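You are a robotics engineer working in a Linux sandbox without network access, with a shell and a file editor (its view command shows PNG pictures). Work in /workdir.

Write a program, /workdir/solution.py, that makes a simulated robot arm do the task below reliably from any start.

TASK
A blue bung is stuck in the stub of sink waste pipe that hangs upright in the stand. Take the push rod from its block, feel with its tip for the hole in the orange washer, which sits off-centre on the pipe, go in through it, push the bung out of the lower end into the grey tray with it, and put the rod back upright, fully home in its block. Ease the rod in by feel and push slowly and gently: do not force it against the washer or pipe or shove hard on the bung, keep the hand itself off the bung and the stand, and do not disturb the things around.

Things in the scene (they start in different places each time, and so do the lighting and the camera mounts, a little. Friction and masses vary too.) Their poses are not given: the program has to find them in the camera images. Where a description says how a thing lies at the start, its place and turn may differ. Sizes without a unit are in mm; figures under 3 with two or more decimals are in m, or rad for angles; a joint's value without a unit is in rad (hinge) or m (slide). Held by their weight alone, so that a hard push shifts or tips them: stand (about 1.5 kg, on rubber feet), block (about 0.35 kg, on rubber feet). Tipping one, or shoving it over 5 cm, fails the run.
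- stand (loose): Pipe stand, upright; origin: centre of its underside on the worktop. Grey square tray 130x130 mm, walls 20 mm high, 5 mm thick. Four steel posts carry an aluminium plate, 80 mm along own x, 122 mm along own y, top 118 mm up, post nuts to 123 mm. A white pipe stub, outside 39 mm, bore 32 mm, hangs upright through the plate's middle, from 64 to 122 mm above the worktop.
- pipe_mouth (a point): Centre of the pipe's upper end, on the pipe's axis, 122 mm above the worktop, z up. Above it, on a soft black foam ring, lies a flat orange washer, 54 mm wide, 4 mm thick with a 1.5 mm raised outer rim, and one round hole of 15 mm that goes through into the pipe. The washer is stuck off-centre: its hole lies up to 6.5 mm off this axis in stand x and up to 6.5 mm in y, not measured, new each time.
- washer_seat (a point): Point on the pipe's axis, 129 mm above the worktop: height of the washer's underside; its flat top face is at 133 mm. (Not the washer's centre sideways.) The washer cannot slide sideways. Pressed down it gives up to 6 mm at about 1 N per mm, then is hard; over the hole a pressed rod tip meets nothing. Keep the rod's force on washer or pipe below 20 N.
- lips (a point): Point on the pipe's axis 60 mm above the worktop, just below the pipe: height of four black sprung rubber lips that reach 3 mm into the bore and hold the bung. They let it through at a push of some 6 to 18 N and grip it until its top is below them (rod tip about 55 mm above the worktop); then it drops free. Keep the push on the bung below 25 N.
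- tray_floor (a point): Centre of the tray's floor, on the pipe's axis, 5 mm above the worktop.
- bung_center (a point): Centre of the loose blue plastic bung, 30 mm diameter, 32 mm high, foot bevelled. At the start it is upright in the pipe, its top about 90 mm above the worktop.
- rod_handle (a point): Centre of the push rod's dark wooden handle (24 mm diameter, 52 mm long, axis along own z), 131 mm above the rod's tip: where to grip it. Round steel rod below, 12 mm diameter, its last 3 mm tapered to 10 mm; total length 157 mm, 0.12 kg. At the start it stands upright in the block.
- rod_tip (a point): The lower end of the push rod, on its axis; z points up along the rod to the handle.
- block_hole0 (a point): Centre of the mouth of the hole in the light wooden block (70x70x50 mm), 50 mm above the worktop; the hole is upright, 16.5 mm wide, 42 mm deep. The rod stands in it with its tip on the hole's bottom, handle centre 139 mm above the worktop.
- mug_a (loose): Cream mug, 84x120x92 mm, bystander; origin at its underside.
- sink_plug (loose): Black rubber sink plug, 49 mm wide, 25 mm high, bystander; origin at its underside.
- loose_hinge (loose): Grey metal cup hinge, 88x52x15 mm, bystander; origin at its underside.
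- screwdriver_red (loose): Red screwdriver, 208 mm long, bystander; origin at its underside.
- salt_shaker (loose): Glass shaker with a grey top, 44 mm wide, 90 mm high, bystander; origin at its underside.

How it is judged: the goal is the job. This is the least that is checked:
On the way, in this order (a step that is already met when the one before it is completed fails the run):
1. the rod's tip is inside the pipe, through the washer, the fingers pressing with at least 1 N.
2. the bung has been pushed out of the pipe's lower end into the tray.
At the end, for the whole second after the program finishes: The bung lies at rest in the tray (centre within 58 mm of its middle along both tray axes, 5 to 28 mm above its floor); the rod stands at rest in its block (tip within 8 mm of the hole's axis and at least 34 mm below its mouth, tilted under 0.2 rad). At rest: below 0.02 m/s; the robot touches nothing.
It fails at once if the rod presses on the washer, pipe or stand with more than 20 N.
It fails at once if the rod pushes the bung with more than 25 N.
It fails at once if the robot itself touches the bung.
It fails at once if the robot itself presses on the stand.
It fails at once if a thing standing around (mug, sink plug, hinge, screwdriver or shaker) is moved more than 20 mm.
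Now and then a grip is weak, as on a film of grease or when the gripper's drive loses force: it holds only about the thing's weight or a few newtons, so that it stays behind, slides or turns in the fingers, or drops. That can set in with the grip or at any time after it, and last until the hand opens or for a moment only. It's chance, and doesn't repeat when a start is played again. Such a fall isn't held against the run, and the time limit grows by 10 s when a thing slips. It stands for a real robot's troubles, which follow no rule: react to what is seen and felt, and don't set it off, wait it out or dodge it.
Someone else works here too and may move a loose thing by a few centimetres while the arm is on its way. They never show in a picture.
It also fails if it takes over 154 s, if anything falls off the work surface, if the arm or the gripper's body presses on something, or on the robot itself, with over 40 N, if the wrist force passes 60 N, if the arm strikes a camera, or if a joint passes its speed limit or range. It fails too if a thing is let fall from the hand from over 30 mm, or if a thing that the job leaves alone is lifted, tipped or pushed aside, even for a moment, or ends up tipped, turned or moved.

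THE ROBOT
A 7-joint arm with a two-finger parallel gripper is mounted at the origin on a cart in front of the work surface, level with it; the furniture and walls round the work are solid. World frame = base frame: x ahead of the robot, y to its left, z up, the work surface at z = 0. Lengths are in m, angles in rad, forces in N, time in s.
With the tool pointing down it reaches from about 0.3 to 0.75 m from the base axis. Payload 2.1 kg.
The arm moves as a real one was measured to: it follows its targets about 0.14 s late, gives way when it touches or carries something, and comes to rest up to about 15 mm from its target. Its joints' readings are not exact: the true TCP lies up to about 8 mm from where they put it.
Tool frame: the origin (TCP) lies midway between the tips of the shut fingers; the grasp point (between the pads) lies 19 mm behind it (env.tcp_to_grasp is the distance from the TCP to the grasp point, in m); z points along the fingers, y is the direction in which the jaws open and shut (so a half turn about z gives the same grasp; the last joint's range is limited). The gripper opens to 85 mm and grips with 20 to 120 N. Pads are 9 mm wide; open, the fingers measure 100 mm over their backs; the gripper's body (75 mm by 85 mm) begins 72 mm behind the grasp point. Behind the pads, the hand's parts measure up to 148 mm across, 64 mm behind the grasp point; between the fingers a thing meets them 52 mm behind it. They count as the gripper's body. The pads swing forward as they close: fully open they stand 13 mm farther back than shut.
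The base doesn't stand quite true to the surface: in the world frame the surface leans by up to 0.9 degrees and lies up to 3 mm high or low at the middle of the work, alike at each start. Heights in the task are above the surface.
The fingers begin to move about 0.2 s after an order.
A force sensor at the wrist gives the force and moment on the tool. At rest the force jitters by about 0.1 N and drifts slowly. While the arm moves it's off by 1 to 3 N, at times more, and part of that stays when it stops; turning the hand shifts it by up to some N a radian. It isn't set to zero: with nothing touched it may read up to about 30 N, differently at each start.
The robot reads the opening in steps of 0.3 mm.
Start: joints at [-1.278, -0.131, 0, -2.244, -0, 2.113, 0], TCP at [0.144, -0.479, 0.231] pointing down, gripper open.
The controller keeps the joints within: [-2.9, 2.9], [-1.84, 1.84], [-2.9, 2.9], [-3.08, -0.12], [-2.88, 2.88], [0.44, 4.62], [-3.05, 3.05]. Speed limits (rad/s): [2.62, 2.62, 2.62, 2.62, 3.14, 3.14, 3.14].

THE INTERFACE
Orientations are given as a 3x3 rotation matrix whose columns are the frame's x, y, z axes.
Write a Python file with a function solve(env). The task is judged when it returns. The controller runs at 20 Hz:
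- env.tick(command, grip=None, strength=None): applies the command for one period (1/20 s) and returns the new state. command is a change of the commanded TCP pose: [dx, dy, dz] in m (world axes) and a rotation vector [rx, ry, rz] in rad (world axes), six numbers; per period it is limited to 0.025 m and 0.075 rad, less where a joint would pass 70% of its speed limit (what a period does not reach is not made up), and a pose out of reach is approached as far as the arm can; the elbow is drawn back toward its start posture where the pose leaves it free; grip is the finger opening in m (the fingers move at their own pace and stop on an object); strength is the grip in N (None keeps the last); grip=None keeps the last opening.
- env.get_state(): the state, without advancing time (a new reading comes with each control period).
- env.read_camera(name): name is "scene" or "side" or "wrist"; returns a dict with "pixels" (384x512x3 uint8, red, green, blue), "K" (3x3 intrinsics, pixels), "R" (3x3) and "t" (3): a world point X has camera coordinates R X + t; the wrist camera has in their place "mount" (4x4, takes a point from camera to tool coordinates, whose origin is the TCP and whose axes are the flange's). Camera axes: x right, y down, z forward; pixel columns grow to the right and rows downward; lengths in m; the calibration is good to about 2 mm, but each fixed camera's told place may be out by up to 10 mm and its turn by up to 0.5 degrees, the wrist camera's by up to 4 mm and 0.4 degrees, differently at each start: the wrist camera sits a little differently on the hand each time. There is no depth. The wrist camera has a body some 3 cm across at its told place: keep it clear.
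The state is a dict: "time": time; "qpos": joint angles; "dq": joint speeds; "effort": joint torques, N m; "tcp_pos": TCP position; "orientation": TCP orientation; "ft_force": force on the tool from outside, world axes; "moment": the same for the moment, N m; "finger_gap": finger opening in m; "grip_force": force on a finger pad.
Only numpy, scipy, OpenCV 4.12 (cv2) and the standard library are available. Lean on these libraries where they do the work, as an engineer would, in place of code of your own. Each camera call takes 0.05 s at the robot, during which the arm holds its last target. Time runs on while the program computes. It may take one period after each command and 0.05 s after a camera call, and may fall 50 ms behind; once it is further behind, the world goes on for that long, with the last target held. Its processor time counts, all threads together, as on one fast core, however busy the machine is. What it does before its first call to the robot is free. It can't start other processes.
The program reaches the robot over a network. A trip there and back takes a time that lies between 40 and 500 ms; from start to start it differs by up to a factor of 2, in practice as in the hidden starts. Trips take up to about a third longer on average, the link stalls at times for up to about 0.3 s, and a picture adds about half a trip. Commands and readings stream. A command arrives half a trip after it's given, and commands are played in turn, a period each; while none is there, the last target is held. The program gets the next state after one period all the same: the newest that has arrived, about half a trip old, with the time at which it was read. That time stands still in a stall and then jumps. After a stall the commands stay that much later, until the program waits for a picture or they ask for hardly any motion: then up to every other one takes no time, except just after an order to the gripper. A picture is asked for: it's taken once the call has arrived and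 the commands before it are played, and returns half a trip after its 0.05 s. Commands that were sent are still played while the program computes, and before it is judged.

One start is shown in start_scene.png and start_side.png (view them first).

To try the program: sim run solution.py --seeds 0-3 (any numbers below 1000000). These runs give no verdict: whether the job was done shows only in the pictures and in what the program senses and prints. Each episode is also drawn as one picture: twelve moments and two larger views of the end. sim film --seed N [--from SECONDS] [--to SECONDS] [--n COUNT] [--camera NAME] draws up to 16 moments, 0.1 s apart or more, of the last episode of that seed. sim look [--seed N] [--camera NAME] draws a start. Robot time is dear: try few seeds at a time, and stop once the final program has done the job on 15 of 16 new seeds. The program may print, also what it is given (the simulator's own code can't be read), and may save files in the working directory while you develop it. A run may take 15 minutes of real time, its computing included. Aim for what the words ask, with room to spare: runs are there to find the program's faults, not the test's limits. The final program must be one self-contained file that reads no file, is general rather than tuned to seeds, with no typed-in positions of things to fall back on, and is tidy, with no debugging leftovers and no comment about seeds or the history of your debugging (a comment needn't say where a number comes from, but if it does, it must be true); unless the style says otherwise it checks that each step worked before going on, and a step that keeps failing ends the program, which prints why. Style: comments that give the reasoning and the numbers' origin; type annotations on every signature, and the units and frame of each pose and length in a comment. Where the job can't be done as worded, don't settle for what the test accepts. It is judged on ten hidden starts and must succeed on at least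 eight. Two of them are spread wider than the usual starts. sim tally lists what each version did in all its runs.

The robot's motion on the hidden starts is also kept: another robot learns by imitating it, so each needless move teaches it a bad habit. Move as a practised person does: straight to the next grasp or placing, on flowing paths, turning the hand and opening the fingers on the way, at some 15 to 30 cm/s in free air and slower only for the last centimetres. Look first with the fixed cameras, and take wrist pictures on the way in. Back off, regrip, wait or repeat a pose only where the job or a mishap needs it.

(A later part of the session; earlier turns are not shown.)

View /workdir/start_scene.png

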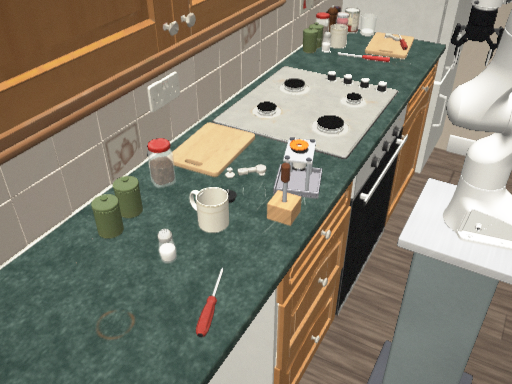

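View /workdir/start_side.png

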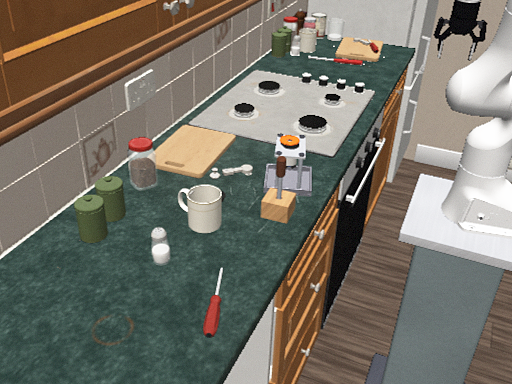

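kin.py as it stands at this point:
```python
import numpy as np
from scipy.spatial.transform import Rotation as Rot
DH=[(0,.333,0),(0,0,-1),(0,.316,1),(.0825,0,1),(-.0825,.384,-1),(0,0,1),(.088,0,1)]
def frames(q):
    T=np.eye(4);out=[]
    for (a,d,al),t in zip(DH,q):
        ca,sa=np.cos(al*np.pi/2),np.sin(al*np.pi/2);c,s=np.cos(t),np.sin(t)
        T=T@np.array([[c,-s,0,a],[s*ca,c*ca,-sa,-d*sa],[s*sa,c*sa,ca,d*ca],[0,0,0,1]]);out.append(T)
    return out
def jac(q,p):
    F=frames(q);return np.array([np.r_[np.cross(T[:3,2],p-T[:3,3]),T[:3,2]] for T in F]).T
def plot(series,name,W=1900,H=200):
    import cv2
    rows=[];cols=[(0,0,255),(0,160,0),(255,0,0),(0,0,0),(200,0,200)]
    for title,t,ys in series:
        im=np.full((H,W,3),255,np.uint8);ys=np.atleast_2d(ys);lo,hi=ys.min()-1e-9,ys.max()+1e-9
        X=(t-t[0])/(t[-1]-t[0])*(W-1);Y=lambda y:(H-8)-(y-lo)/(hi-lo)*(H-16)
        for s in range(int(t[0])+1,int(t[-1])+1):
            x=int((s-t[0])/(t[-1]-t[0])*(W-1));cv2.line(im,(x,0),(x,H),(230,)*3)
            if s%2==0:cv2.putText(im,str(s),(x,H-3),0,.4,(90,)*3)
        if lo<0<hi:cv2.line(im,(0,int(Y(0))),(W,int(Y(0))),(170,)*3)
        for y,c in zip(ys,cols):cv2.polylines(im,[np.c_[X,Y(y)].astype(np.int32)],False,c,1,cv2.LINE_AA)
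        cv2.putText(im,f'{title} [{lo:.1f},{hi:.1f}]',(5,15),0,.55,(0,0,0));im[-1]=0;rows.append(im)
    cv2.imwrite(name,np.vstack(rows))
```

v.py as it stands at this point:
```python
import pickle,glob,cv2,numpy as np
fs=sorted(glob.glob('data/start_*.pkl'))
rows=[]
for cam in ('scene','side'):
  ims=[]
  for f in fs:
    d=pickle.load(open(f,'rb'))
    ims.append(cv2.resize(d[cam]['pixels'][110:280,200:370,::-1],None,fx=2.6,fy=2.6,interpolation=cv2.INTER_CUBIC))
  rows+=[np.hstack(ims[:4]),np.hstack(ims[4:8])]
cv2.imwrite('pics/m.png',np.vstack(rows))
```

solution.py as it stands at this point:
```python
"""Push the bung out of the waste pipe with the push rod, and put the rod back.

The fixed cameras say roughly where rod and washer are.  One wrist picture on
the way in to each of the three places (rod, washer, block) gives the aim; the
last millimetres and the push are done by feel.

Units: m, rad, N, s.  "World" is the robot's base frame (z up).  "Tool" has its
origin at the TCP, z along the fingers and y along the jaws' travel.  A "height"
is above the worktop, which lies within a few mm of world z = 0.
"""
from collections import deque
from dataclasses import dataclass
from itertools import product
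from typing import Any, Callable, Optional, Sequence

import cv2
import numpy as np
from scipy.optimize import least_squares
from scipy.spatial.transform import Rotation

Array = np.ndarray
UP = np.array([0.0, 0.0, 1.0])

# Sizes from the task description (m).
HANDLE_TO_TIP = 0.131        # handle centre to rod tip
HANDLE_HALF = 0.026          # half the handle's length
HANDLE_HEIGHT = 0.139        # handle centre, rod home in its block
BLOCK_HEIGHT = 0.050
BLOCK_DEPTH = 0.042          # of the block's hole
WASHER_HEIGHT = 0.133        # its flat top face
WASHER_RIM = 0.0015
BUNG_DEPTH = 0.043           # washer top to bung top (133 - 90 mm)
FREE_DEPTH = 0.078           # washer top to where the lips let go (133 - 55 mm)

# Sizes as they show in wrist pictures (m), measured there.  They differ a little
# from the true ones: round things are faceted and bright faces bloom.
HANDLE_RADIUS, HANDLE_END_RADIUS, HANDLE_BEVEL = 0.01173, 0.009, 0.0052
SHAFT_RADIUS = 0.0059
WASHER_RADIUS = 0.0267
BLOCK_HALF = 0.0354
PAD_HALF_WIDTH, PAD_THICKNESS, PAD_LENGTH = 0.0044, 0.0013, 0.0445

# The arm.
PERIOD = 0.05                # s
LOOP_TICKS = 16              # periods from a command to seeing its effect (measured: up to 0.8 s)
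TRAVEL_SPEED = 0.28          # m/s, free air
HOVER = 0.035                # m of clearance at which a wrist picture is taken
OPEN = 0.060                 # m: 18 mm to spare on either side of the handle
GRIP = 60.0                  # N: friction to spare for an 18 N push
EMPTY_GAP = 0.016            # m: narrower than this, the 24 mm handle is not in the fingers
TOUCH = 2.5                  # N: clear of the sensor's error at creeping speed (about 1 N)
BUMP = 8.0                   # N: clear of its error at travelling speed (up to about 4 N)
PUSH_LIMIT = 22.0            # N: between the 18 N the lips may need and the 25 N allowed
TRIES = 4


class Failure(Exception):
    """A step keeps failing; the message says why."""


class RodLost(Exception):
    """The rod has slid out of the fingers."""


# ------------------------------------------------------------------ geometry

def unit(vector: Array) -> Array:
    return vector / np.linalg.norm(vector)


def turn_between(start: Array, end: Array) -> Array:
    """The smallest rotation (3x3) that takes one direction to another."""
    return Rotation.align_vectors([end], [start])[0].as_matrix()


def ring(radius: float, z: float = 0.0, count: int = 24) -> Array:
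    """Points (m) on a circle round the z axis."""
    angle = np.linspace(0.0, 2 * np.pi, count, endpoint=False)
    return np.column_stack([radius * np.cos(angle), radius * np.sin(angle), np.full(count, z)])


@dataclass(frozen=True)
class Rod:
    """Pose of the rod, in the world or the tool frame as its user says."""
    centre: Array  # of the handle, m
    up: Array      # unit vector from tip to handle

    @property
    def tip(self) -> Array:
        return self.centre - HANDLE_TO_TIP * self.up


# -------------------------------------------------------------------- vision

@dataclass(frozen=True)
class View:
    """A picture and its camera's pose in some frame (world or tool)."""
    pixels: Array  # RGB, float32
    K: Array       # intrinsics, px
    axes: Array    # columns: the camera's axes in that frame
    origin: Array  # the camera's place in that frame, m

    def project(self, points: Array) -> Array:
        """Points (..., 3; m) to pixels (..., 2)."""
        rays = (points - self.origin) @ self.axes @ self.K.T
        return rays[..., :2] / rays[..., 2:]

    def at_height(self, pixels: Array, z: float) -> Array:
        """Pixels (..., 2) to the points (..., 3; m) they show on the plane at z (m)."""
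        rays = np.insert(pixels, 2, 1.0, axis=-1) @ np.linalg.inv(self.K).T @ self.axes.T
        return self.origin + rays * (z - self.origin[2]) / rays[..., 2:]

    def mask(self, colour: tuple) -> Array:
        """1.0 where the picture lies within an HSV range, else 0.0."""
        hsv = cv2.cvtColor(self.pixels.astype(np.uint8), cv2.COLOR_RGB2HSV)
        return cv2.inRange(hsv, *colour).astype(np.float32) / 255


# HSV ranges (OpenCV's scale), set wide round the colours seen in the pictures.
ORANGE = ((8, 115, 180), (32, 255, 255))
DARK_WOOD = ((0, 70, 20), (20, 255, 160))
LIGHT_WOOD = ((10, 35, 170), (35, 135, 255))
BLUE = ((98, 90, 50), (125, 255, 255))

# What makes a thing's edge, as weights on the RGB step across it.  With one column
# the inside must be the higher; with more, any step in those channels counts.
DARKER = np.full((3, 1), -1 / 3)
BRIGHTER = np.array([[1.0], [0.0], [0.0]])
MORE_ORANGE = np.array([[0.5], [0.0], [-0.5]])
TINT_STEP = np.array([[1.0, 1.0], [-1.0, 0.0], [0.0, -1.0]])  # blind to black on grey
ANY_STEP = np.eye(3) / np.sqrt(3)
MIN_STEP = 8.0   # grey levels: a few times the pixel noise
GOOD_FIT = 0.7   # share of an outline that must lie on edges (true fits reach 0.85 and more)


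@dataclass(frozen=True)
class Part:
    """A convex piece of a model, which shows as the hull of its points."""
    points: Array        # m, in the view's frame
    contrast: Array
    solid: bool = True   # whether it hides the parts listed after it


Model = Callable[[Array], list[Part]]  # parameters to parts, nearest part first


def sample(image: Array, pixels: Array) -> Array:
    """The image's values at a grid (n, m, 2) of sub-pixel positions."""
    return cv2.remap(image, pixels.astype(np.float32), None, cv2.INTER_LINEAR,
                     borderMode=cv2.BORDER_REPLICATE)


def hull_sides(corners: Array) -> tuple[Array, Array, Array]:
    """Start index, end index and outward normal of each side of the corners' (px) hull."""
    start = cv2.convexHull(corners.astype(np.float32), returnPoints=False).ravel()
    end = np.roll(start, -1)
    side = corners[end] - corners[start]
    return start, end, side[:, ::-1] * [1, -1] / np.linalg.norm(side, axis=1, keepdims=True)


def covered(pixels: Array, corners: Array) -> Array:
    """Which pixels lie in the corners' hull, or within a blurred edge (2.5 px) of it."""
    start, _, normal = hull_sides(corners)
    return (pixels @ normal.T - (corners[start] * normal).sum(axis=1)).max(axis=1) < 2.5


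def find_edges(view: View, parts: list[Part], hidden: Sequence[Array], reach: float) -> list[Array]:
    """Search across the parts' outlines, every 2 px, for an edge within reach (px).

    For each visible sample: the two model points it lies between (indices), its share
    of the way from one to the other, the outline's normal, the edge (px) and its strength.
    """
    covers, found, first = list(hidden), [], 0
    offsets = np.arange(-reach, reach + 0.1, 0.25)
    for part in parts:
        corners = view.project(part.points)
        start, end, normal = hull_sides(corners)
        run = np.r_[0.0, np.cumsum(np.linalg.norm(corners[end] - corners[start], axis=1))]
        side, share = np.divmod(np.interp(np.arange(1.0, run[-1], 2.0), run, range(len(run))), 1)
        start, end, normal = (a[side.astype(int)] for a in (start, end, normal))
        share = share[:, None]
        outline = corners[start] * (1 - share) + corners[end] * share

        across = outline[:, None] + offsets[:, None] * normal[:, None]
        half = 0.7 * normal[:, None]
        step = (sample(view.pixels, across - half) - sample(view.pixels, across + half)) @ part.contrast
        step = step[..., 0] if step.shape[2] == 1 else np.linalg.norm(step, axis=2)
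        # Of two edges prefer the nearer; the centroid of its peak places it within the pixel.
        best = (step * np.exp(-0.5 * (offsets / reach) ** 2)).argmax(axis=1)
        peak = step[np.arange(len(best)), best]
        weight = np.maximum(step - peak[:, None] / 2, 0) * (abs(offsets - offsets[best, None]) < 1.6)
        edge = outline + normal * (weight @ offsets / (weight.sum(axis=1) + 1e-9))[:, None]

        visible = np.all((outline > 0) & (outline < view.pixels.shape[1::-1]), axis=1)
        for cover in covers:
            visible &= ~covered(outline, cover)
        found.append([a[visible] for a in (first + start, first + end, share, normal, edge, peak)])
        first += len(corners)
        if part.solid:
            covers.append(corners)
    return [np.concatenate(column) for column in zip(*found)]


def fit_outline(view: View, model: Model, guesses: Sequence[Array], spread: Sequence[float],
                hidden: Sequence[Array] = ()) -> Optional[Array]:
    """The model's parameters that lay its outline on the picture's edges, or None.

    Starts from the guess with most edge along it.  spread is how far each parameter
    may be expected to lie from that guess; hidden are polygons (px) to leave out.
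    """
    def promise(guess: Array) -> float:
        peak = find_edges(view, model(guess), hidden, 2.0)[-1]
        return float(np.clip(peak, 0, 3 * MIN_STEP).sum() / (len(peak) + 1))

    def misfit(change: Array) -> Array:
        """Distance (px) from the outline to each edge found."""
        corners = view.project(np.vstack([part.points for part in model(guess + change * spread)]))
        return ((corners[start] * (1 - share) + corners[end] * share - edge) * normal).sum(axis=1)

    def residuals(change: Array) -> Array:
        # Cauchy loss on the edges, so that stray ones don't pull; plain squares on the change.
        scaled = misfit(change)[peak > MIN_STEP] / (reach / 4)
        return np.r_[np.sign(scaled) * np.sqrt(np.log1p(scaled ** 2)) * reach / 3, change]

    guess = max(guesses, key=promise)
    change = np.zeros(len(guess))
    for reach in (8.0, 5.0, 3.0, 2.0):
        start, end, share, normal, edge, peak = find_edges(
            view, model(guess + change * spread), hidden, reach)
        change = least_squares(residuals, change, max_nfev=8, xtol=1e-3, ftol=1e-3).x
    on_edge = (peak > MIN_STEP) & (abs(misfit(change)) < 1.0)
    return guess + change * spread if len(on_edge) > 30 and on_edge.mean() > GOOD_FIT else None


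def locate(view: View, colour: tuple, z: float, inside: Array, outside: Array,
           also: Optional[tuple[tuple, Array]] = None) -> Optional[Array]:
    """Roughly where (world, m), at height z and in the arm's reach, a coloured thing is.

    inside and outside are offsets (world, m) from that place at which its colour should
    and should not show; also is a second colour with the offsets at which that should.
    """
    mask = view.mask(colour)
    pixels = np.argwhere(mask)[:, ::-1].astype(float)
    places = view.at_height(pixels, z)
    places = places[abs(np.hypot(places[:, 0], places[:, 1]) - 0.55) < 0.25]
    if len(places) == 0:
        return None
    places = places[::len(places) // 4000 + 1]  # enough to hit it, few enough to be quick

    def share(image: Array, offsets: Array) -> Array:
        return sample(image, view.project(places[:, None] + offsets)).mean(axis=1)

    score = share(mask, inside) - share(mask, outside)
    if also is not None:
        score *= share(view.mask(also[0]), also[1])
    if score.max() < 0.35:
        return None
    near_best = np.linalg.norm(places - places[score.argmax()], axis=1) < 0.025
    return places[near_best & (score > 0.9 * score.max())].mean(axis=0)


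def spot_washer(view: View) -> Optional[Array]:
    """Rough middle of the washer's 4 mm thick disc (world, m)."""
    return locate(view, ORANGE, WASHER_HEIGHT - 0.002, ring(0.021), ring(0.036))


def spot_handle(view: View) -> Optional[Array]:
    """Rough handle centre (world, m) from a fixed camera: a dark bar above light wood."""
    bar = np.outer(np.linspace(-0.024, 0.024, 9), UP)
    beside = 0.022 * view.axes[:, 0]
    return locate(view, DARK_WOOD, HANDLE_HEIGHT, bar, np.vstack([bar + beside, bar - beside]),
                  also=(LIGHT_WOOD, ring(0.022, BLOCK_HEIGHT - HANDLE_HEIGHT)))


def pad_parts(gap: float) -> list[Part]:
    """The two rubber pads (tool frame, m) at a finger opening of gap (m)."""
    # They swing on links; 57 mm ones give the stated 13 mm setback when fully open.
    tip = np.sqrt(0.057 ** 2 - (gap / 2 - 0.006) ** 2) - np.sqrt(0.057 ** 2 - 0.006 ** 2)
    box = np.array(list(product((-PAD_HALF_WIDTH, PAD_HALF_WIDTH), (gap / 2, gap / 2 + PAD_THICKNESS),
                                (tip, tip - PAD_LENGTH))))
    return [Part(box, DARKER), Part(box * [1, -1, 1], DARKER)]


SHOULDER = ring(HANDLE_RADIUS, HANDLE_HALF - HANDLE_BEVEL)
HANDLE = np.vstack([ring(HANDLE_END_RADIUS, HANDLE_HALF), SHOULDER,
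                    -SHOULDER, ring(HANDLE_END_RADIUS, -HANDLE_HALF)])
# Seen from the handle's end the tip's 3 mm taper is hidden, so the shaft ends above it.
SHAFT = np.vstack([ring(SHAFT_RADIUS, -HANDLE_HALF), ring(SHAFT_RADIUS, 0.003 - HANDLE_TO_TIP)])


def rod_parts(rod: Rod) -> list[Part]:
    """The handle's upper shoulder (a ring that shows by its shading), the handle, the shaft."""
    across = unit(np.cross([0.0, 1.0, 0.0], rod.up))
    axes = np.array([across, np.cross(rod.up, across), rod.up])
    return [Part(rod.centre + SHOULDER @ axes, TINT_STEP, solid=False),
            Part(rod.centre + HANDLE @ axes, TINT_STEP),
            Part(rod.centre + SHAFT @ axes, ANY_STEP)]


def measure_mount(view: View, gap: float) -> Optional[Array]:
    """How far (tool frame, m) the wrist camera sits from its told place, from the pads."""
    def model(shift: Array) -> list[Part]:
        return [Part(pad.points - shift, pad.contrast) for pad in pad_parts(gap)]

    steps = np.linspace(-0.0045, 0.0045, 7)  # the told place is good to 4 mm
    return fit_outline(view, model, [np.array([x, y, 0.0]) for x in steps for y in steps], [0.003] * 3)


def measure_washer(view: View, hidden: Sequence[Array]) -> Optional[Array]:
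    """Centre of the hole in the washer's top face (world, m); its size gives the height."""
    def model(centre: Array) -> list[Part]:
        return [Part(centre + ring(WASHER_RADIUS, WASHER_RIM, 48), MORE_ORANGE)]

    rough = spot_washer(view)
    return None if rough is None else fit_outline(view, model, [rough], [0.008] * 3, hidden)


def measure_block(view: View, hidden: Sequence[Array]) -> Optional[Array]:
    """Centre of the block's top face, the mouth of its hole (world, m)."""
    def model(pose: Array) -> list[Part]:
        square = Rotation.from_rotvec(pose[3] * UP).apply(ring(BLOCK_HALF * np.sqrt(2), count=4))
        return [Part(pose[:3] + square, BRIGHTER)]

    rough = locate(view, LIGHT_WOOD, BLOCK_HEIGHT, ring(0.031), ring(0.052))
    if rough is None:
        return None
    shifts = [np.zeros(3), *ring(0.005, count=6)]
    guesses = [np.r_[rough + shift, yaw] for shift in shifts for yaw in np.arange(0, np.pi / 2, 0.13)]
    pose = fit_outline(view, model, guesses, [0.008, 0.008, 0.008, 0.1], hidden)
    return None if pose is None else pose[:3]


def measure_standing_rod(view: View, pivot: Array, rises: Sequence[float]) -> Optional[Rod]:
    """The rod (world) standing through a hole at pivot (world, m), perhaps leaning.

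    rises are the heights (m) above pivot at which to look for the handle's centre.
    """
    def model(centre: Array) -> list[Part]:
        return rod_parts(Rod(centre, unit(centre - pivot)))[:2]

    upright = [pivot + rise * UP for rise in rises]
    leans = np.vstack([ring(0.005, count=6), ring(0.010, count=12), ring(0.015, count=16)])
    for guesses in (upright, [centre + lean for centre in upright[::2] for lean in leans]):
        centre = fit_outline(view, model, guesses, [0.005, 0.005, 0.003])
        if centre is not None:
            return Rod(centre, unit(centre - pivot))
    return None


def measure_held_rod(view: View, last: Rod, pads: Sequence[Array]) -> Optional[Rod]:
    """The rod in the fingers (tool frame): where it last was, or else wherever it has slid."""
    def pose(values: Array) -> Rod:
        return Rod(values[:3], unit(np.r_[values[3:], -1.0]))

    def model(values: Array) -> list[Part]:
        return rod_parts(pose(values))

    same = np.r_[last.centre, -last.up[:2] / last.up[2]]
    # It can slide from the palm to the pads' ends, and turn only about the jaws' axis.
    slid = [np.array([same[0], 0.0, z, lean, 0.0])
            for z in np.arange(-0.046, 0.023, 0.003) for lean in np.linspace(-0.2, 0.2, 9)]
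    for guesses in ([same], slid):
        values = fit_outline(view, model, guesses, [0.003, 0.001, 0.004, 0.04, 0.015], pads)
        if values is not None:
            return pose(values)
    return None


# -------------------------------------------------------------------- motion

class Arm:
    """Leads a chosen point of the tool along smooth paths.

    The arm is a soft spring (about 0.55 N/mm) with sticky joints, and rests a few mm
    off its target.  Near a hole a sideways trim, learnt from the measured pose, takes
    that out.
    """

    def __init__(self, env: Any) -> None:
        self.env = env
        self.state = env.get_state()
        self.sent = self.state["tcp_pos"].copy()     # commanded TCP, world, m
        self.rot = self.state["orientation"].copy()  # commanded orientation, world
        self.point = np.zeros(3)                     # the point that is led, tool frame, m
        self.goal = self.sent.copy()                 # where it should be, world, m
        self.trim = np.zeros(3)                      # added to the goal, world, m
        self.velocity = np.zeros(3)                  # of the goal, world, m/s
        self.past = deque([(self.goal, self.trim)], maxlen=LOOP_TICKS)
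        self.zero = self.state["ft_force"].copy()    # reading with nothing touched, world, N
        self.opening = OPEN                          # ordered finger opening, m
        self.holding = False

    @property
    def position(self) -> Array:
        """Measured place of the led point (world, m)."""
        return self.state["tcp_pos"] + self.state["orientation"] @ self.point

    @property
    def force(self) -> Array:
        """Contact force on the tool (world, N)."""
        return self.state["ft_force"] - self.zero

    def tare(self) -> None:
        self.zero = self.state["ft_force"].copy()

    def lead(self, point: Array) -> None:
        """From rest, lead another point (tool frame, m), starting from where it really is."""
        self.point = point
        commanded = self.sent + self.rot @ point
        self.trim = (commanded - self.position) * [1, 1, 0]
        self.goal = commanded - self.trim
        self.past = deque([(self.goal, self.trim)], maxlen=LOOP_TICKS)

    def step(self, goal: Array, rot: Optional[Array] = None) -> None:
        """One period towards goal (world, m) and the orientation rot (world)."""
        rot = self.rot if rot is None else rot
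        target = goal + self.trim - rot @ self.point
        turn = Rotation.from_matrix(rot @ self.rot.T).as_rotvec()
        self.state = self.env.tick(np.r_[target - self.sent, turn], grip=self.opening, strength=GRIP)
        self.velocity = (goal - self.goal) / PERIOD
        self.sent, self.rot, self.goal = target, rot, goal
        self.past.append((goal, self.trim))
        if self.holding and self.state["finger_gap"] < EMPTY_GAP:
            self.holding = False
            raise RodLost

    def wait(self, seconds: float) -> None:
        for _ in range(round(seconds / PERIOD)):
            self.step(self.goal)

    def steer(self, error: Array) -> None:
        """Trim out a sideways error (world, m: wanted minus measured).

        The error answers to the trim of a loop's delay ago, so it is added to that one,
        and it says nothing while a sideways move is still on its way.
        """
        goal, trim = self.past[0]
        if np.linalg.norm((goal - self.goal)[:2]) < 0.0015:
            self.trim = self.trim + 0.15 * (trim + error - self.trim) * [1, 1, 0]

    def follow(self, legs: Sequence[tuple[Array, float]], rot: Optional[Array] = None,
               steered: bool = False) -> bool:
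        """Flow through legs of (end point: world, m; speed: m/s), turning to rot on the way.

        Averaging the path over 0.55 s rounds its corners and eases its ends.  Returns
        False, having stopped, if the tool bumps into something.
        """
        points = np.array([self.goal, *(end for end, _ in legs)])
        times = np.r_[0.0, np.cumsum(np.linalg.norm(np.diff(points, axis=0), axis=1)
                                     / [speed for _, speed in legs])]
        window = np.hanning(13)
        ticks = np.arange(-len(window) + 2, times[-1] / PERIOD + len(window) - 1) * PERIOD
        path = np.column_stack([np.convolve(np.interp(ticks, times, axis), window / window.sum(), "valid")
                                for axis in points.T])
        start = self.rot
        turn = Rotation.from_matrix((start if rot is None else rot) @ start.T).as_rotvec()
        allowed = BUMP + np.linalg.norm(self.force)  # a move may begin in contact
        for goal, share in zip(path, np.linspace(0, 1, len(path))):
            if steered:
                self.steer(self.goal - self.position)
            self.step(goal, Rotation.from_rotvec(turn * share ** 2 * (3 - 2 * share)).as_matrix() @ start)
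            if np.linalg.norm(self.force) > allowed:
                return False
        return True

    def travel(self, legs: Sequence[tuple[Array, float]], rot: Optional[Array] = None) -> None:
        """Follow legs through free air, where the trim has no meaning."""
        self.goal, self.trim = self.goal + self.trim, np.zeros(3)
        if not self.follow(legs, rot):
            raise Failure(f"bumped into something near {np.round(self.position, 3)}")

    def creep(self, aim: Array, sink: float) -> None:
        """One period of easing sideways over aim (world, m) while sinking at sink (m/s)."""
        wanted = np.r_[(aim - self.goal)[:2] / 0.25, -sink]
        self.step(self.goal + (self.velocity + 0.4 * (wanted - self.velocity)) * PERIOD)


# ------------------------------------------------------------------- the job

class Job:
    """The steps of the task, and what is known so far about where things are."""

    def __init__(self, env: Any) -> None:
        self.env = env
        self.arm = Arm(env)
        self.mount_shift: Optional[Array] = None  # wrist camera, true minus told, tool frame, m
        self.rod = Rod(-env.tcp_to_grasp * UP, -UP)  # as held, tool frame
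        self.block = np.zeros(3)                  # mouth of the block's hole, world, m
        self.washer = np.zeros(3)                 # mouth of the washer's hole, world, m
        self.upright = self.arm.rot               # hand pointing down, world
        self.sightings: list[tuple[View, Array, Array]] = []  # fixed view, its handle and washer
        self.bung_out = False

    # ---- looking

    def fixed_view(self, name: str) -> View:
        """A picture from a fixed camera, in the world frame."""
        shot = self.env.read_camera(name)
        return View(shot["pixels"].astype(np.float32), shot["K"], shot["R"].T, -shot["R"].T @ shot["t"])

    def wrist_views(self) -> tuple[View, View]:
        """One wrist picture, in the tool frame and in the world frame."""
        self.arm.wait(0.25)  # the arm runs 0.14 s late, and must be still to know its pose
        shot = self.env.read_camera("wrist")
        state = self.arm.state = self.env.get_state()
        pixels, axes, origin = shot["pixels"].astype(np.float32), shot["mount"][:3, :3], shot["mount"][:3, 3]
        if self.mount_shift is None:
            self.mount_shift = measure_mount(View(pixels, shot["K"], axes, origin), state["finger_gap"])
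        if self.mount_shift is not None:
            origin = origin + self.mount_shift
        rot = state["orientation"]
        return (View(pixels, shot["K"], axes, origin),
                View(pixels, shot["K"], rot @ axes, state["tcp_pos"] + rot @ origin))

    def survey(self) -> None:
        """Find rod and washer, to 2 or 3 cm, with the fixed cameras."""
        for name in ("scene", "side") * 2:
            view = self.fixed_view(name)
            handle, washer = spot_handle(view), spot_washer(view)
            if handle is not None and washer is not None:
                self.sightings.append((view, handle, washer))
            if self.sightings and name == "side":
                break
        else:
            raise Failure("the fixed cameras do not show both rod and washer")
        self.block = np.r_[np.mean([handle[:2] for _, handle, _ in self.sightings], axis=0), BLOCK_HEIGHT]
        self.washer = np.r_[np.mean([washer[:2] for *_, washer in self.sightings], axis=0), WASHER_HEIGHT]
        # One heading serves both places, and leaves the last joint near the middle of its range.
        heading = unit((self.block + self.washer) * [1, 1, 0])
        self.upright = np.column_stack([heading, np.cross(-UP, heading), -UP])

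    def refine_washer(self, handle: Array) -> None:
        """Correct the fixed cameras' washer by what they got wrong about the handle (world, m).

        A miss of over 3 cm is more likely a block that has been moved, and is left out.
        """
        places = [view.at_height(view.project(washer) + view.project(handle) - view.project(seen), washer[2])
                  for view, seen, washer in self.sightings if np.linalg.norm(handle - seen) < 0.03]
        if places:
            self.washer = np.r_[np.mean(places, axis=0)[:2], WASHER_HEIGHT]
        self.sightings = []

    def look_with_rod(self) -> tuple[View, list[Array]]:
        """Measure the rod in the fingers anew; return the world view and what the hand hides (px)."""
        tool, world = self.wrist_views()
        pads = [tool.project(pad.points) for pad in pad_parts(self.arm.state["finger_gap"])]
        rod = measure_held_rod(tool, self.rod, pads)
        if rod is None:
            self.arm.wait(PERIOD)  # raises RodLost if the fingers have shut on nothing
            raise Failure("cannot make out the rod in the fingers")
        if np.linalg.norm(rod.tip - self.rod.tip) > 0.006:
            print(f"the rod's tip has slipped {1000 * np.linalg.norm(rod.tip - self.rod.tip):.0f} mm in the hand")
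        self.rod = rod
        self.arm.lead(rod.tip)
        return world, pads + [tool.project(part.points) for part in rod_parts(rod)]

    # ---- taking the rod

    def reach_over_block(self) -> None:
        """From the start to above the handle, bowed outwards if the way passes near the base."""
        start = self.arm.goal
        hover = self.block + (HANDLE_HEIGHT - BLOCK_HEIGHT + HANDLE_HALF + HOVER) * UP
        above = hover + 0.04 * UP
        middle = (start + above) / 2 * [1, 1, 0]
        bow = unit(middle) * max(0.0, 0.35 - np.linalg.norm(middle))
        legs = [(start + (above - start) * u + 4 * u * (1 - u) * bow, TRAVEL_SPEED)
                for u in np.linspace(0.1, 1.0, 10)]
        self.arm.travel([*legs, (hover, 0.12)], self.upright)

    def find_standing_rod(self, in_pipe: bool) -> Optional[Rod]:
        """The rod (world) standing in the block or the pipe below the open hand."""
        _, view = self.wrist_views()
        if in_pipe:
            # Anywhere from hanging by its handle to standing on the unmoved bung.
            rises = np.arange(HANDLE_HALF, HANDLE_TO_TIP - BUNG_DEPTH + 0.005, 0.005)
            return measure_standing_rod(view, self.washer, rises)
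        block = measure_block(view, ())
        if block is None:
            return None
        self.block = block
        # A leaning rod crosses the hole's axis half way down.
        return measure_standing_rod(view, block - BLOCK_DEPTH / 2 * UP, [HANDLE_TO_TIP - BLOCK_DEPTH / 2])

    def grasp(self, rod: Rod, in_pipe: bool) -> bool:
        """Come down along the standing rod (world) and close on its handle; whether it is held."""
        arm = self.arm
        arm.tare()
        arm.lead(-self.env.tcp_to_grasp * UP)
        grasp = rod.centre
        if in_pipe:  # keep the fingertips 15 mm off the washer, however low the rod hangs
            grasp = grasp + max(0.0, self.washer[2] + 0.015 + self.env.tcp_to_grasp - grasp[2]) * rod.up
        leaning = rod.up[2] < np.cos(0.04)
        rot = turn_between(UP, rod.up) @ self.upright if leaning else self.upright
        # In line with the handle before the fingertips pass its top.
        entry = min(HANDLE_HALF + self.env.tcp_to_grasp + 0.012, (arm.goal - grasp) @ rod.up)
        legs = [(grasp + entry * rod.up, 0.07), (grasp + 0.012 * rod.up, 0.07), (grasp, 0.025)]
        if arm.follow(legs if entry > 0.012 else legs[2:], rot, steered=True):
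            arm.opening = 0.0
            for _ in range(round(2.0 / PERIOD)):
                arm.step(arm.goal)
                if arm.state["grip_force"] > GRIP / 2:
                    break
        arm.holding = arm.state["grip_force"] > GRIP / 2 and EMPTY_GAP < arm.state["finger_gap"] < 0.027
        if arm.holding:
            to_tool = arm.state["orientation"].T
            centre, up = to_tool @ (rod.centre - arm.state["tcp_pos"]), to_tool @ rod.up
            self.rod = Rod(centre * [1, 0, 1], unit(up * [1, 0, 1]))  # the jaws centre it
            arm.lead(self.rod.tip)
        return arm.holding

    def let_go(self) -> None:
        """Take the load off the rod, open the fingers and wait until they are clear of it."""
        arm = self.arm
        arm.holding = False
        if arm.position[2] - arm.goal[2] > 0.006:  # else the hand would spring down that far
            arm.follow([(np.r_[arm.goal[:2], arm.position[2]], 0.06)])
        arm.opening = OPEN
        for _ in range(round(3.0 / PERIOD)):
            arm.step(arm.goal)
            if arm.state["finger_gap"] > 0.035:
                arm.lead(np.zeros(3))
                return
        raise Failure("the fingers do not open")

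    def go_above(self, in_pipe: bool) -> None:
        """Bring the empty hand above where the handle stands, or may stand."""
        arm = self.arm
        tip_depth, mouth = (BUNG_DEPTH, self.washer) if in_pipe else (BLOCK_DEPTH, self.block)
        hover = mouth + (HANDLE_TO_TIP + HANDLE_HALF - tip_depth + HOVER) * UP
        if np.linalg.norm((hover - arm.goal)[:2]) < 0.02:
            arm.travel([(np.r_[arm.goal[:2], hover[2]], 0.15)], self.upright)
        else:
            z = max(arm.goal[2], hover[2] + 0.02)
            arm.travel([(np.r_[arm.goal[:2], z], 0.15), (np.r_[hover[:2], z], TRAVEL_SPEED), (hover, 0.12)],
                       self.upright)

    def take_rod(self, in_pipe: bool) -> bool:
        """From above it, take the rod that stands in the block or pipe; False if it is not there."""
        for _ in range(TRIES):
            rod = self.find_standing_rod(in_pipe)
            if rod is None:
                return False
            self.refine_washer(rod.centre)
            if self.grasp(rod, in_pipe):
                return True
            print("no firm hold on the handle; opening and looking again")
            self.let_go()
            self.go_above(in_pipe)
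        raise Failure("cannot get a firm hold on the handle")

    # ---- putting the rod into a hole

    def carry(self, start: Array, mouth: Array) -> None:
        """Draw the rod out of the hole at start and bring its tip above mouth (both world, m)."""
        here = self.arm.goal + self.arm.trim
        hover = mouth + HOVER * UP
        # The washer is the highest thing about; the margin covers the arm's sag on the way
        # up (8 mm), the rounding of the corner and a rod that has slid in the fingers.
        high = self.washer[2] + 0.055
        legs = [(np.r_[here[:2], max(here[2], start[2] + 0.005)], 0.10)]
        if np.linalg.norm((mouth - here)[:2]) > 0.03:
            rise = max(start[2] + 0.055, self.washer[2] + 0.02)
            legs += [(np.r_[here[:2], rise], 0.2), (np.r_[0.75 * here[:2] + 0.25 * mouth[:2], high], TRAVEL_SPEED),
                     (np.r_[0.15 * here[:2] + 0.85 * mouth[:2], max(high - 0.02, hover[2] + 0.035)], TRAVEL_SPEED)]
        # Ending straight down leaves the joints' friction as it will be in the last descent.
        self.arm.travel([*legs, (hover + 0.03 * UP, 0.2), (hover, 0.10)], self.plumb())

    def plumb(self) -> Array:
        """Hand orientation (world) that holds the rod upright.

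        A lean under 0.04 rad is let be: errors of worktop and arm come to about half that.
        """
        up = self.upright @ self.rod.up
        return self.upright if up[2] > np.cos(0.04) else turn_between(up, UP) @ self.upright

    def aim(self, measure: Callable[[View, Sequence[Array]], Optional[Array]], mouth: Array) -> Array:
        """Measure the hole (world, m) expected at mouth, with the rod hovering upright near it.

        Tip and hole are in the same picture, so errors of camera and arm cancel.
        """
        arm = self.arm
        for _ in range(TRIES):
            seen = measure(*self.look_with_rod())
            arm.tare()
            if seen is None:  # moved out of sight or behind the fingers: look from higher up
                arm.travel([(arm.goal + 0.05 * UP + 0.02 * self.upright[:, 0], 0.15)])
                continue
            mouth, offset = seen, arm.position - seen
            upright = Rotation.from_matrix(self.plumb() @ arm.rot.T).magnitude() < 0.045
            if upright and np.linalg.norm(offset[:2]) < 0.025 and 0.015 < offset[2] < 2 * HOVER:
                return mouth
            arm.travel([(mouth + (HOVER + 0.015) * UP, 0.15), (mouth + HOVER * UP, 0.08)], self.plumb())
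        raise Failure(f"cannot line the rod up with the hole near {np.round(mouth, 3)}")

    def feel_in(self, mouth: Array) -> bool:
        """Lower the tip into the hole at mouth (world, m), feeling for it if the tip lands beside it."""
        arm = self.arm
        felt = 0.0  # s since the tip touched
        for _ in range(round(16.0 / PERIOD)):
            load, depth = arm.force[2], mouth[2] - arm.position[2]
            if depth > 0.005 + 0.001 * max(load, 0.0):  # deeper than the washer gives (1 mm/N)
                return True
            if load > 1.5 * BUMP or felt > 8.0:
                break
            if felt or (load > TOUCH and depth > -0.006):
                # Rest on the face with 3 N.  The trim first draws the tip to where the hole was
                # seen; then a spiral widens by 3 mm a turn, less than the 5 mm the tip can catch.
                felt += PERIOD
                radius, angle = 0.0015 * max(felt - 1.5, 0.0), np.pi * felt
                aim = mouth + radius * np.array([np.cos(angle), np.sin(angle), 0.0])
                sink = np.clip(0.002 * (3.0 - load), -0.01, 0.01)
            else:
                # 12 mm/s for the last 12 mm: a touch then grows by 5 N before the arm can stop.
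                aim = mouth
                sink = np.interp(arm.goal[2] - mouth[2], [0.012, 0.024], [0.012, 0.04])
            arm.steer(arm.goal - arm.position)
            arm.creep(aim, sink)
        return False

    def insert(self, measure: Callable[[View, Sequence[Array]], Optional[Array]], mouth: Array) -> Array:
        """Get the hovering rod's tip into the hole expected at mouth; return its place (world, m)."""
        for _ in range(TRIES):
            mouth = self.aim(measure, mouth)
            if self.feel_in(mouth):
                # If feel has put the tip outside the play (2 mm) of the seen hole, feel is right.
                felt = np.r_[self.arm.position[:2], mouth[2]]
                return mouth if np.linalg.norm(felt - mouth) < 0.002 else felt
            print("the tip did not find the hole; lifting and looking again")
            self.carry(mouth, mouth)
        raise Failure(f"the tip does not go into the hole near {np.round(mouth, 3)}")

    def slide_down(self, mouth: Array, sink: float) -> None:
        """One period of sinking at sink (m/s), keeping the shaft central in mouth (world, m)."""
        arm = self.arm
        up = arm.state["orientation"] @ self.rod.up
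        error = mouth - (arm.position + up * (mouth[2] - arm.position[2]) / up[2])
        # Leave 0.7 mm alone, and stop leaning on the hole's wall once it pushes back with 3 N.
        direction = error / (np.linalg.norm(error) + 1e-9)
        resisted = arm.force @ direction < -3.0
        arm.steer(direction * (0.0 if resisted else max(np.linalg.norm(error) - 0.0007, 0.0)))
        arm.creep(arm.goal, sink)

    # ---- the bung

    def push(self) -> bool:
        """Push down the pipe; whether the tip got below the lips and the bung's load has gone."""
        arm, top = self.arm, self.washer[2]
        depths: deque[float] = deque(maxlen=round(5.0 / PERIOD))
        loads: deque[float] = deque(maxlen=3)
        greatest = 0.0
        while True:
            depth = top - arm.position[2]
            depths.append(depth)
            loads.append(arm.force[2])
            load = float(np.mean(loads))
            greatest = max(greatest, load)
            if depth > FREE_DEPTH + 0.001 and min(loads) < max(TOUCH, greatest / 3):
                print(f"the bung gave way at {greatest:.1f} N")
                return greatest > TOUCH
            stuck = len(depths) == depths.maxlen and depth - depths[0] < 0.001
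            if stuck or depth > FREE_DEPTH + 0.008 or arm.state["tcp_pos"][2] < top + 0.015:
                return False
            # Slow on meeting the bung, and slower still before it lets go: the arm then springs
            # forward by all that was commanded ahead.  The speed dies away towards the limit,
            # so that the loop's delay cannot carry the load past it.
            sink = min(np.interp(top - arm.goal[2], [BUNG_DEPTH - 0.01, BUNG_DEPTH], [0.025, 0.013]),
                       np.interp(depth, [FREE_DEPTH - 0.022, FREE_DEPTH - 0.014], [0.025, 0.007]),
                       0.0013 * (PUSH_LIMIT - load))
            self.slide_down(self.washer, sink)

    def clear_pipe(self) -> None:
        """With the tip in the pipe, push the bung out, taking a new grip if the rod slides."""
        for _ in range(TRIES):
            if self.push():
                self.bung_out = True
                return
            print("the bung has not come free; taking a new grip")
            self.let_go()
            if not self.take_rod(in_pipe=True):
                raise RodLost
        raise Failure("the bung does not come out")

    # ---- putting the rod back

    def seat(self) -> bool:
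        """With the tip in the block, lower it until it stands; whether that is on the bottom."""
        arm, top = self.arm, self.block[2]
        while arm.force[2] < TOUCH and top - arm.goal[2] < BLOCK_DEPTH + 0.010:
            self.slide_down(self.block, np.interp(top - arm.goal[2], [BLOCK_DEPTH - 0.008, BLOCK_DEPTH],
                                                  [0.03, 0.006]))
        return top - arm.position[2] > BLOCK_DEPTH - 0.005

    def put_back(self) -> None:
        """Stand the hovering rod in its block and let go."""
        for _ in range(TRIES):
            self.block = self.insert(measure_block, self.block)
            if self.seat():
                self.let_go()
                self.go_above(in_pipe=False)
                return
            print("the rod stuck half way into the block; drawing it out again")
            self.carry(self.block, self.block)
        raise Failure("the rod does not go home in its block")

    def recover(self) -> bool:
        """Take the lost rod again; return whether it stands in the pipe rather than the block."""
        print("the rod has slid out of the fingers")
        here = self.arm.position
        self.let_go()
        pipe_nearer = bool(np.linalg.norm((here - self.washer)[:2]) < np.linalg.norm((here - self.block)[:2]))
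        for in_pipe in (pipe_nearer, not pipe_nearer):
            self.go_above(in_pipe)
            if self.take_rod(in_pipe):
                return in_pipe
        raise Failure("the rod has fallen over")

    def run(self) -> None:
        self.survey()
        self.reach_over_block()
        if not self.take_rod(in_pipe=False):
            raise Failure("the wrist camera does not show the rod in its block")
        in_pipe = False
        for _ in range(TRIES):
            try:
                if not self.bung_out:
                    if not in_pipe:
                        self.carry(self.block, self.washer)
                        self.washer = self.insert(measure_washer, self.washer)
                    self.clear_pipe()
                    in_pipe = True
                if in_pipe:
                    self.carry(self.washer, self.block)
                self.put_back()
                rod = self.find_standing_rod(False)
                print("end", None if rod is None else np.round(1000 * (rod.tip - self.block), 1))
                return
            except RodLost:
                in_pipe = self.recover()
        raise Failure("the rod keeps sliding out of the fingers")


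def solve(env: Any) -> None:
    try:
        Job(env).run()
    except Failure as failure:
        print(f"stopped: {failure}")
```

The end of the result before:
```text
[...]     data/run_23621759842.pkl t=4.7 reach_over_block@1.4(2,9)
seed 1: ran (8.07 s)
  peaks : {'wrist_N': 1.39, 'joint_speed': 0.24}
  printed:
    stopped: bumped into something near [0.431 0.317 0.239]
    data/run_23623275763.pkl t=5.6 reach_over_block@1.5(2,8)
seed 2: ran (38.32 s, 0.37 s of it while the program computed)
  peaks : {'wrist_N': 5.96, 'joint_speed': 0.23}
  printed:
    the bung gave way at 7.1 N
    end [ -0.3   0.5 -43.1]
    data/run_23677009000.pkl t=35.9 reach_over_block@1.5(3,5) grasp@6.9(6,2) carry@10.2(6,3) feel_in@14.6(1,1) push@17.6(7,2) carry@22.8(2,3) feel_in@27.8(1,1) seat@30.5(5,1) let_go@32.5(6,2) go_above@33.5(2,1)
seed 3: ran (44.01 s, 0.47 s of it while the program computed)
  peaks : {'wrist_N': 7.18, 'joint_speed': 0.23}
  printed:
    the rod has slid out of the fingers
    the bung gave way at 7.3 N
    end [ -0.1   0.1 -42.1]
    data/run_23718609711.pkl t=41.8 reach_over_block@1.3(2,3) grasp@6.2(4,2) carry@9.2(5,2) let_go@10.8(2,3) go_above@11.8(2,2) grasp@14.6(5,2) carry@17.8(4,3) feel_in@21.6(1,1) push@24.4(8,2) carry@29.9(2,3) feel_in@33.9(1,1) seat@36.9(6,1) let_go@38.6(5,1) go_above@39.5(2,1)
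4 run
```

```bash
cd /workdir; sed -i 's/^BUMP = .*/BUMP = 8.0                   # N: clear of its error in a slow approach\nTRAVEL_BUMP = 20.0           # N: clear of its error at travelling speed (9 N was seen)/; s/allowed = BUMP + np/allowed = (BUMP if steered else TRAVEL_BUMP) + np/' solution.py
cat > pl.py <<'E'
from kin import *
import pickle,sys,cv2,glob
f=sys.argv[1]; D=pickle.load(open(glob.glob('data/run_*'+f+'*')[0],'rb'));T=D['ticks']
a,b=(float(sys.argv[2]),float(sys.argv[3])) if len(sys.argv)>2 else (0,999)
T=[k for k in T if a<=k['s']['time']<=b];g=lambda n:np.array([k[n] for k in T]);t=np.array([k['s']['time'] for k in T])
tcp=np.array([k['s']['tcp_pos'] for k in T]);v=np.r_[0,np.linalg.norm(np.diff(g('sent'),axis=0),axis=1)*20e3]
plot([('z goal,meas',t,[g('goal')[:,2]*1e3,g('pos')[:,2]*1e3]),('xy err',t,np.clip((g('pos')-g('goal'))[:,:2].T*1e3,-6,6)),('trim',t,g('trim')[:,:2].T*1e3),('force xyz',t,g('f').T),('cmd speed',t,v),('gap,grip',t,[[k['s']['finger_gap']*1e3 for k in T],[k['s']['grip_force'] for k in T]])],'pics/p.png',W=1700,H=190)
ims=[]
for i,(n,c,s,k) in enumerate(D['pics']):
    if i<2:continue
    im=c['pixels'][...,::-1].copy()
    for j,nm,r,polys,dt in D['fits']:
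        if j==i:
            print(i,nm,None if r is None else np.round(r*1e3,1),round(dt,2))
            for P in polys or []:cv2.polylines(im,[cv2.convexHull((P*16).astype(np.int32))],True,(255,255,0),1,cv2.LINE_AA,4)
    cv2.putText(im,'%d t=%.1f'%(i,s['time']),(5,20),0,.6,(0,0,255),2);ims.append(im)
while len(ims)%4:ims.append(ims[0]*0)
cv2.imwrite('pics/m.png',np.vstack([np.hstack(ims[i:i+4]) for i in range(0,len(ims),4)]))
E
python3 pl.py 23718609711
```

View /workdir/pics/p.png

View /workdir/pics/m.png

```text
2 measure_mount [-0.7  0.5  2.4] 0.06
2 measure_block [432.4 238.7  50.9 899.4] 0.08
2 measure_standing_rod [431.7 238.1 139.7] 0.02
3 measure_block [432.4 238.8  50.7 895.9] 0.06
3 measure_standing_rod [433.1 237.9 139.3] 0.01
4 measure_held_rod [ -2.    0.2 -18.2 -15.9  -4.5] 0.02
4 measure_washer [482.2  75.3 133.1] 0.01
5 measure_held_rod [ -2.6   0.2 -23.8  -5.5  -3.2] 0.03
5 measure_block [432.4 238.9  50.8 895.8] 0.08
6 measure_block [432.3 238.7  50.6 895.9] 0.06
6 measure_standing_rod [432.6 238.3 139.5] 0.02
```

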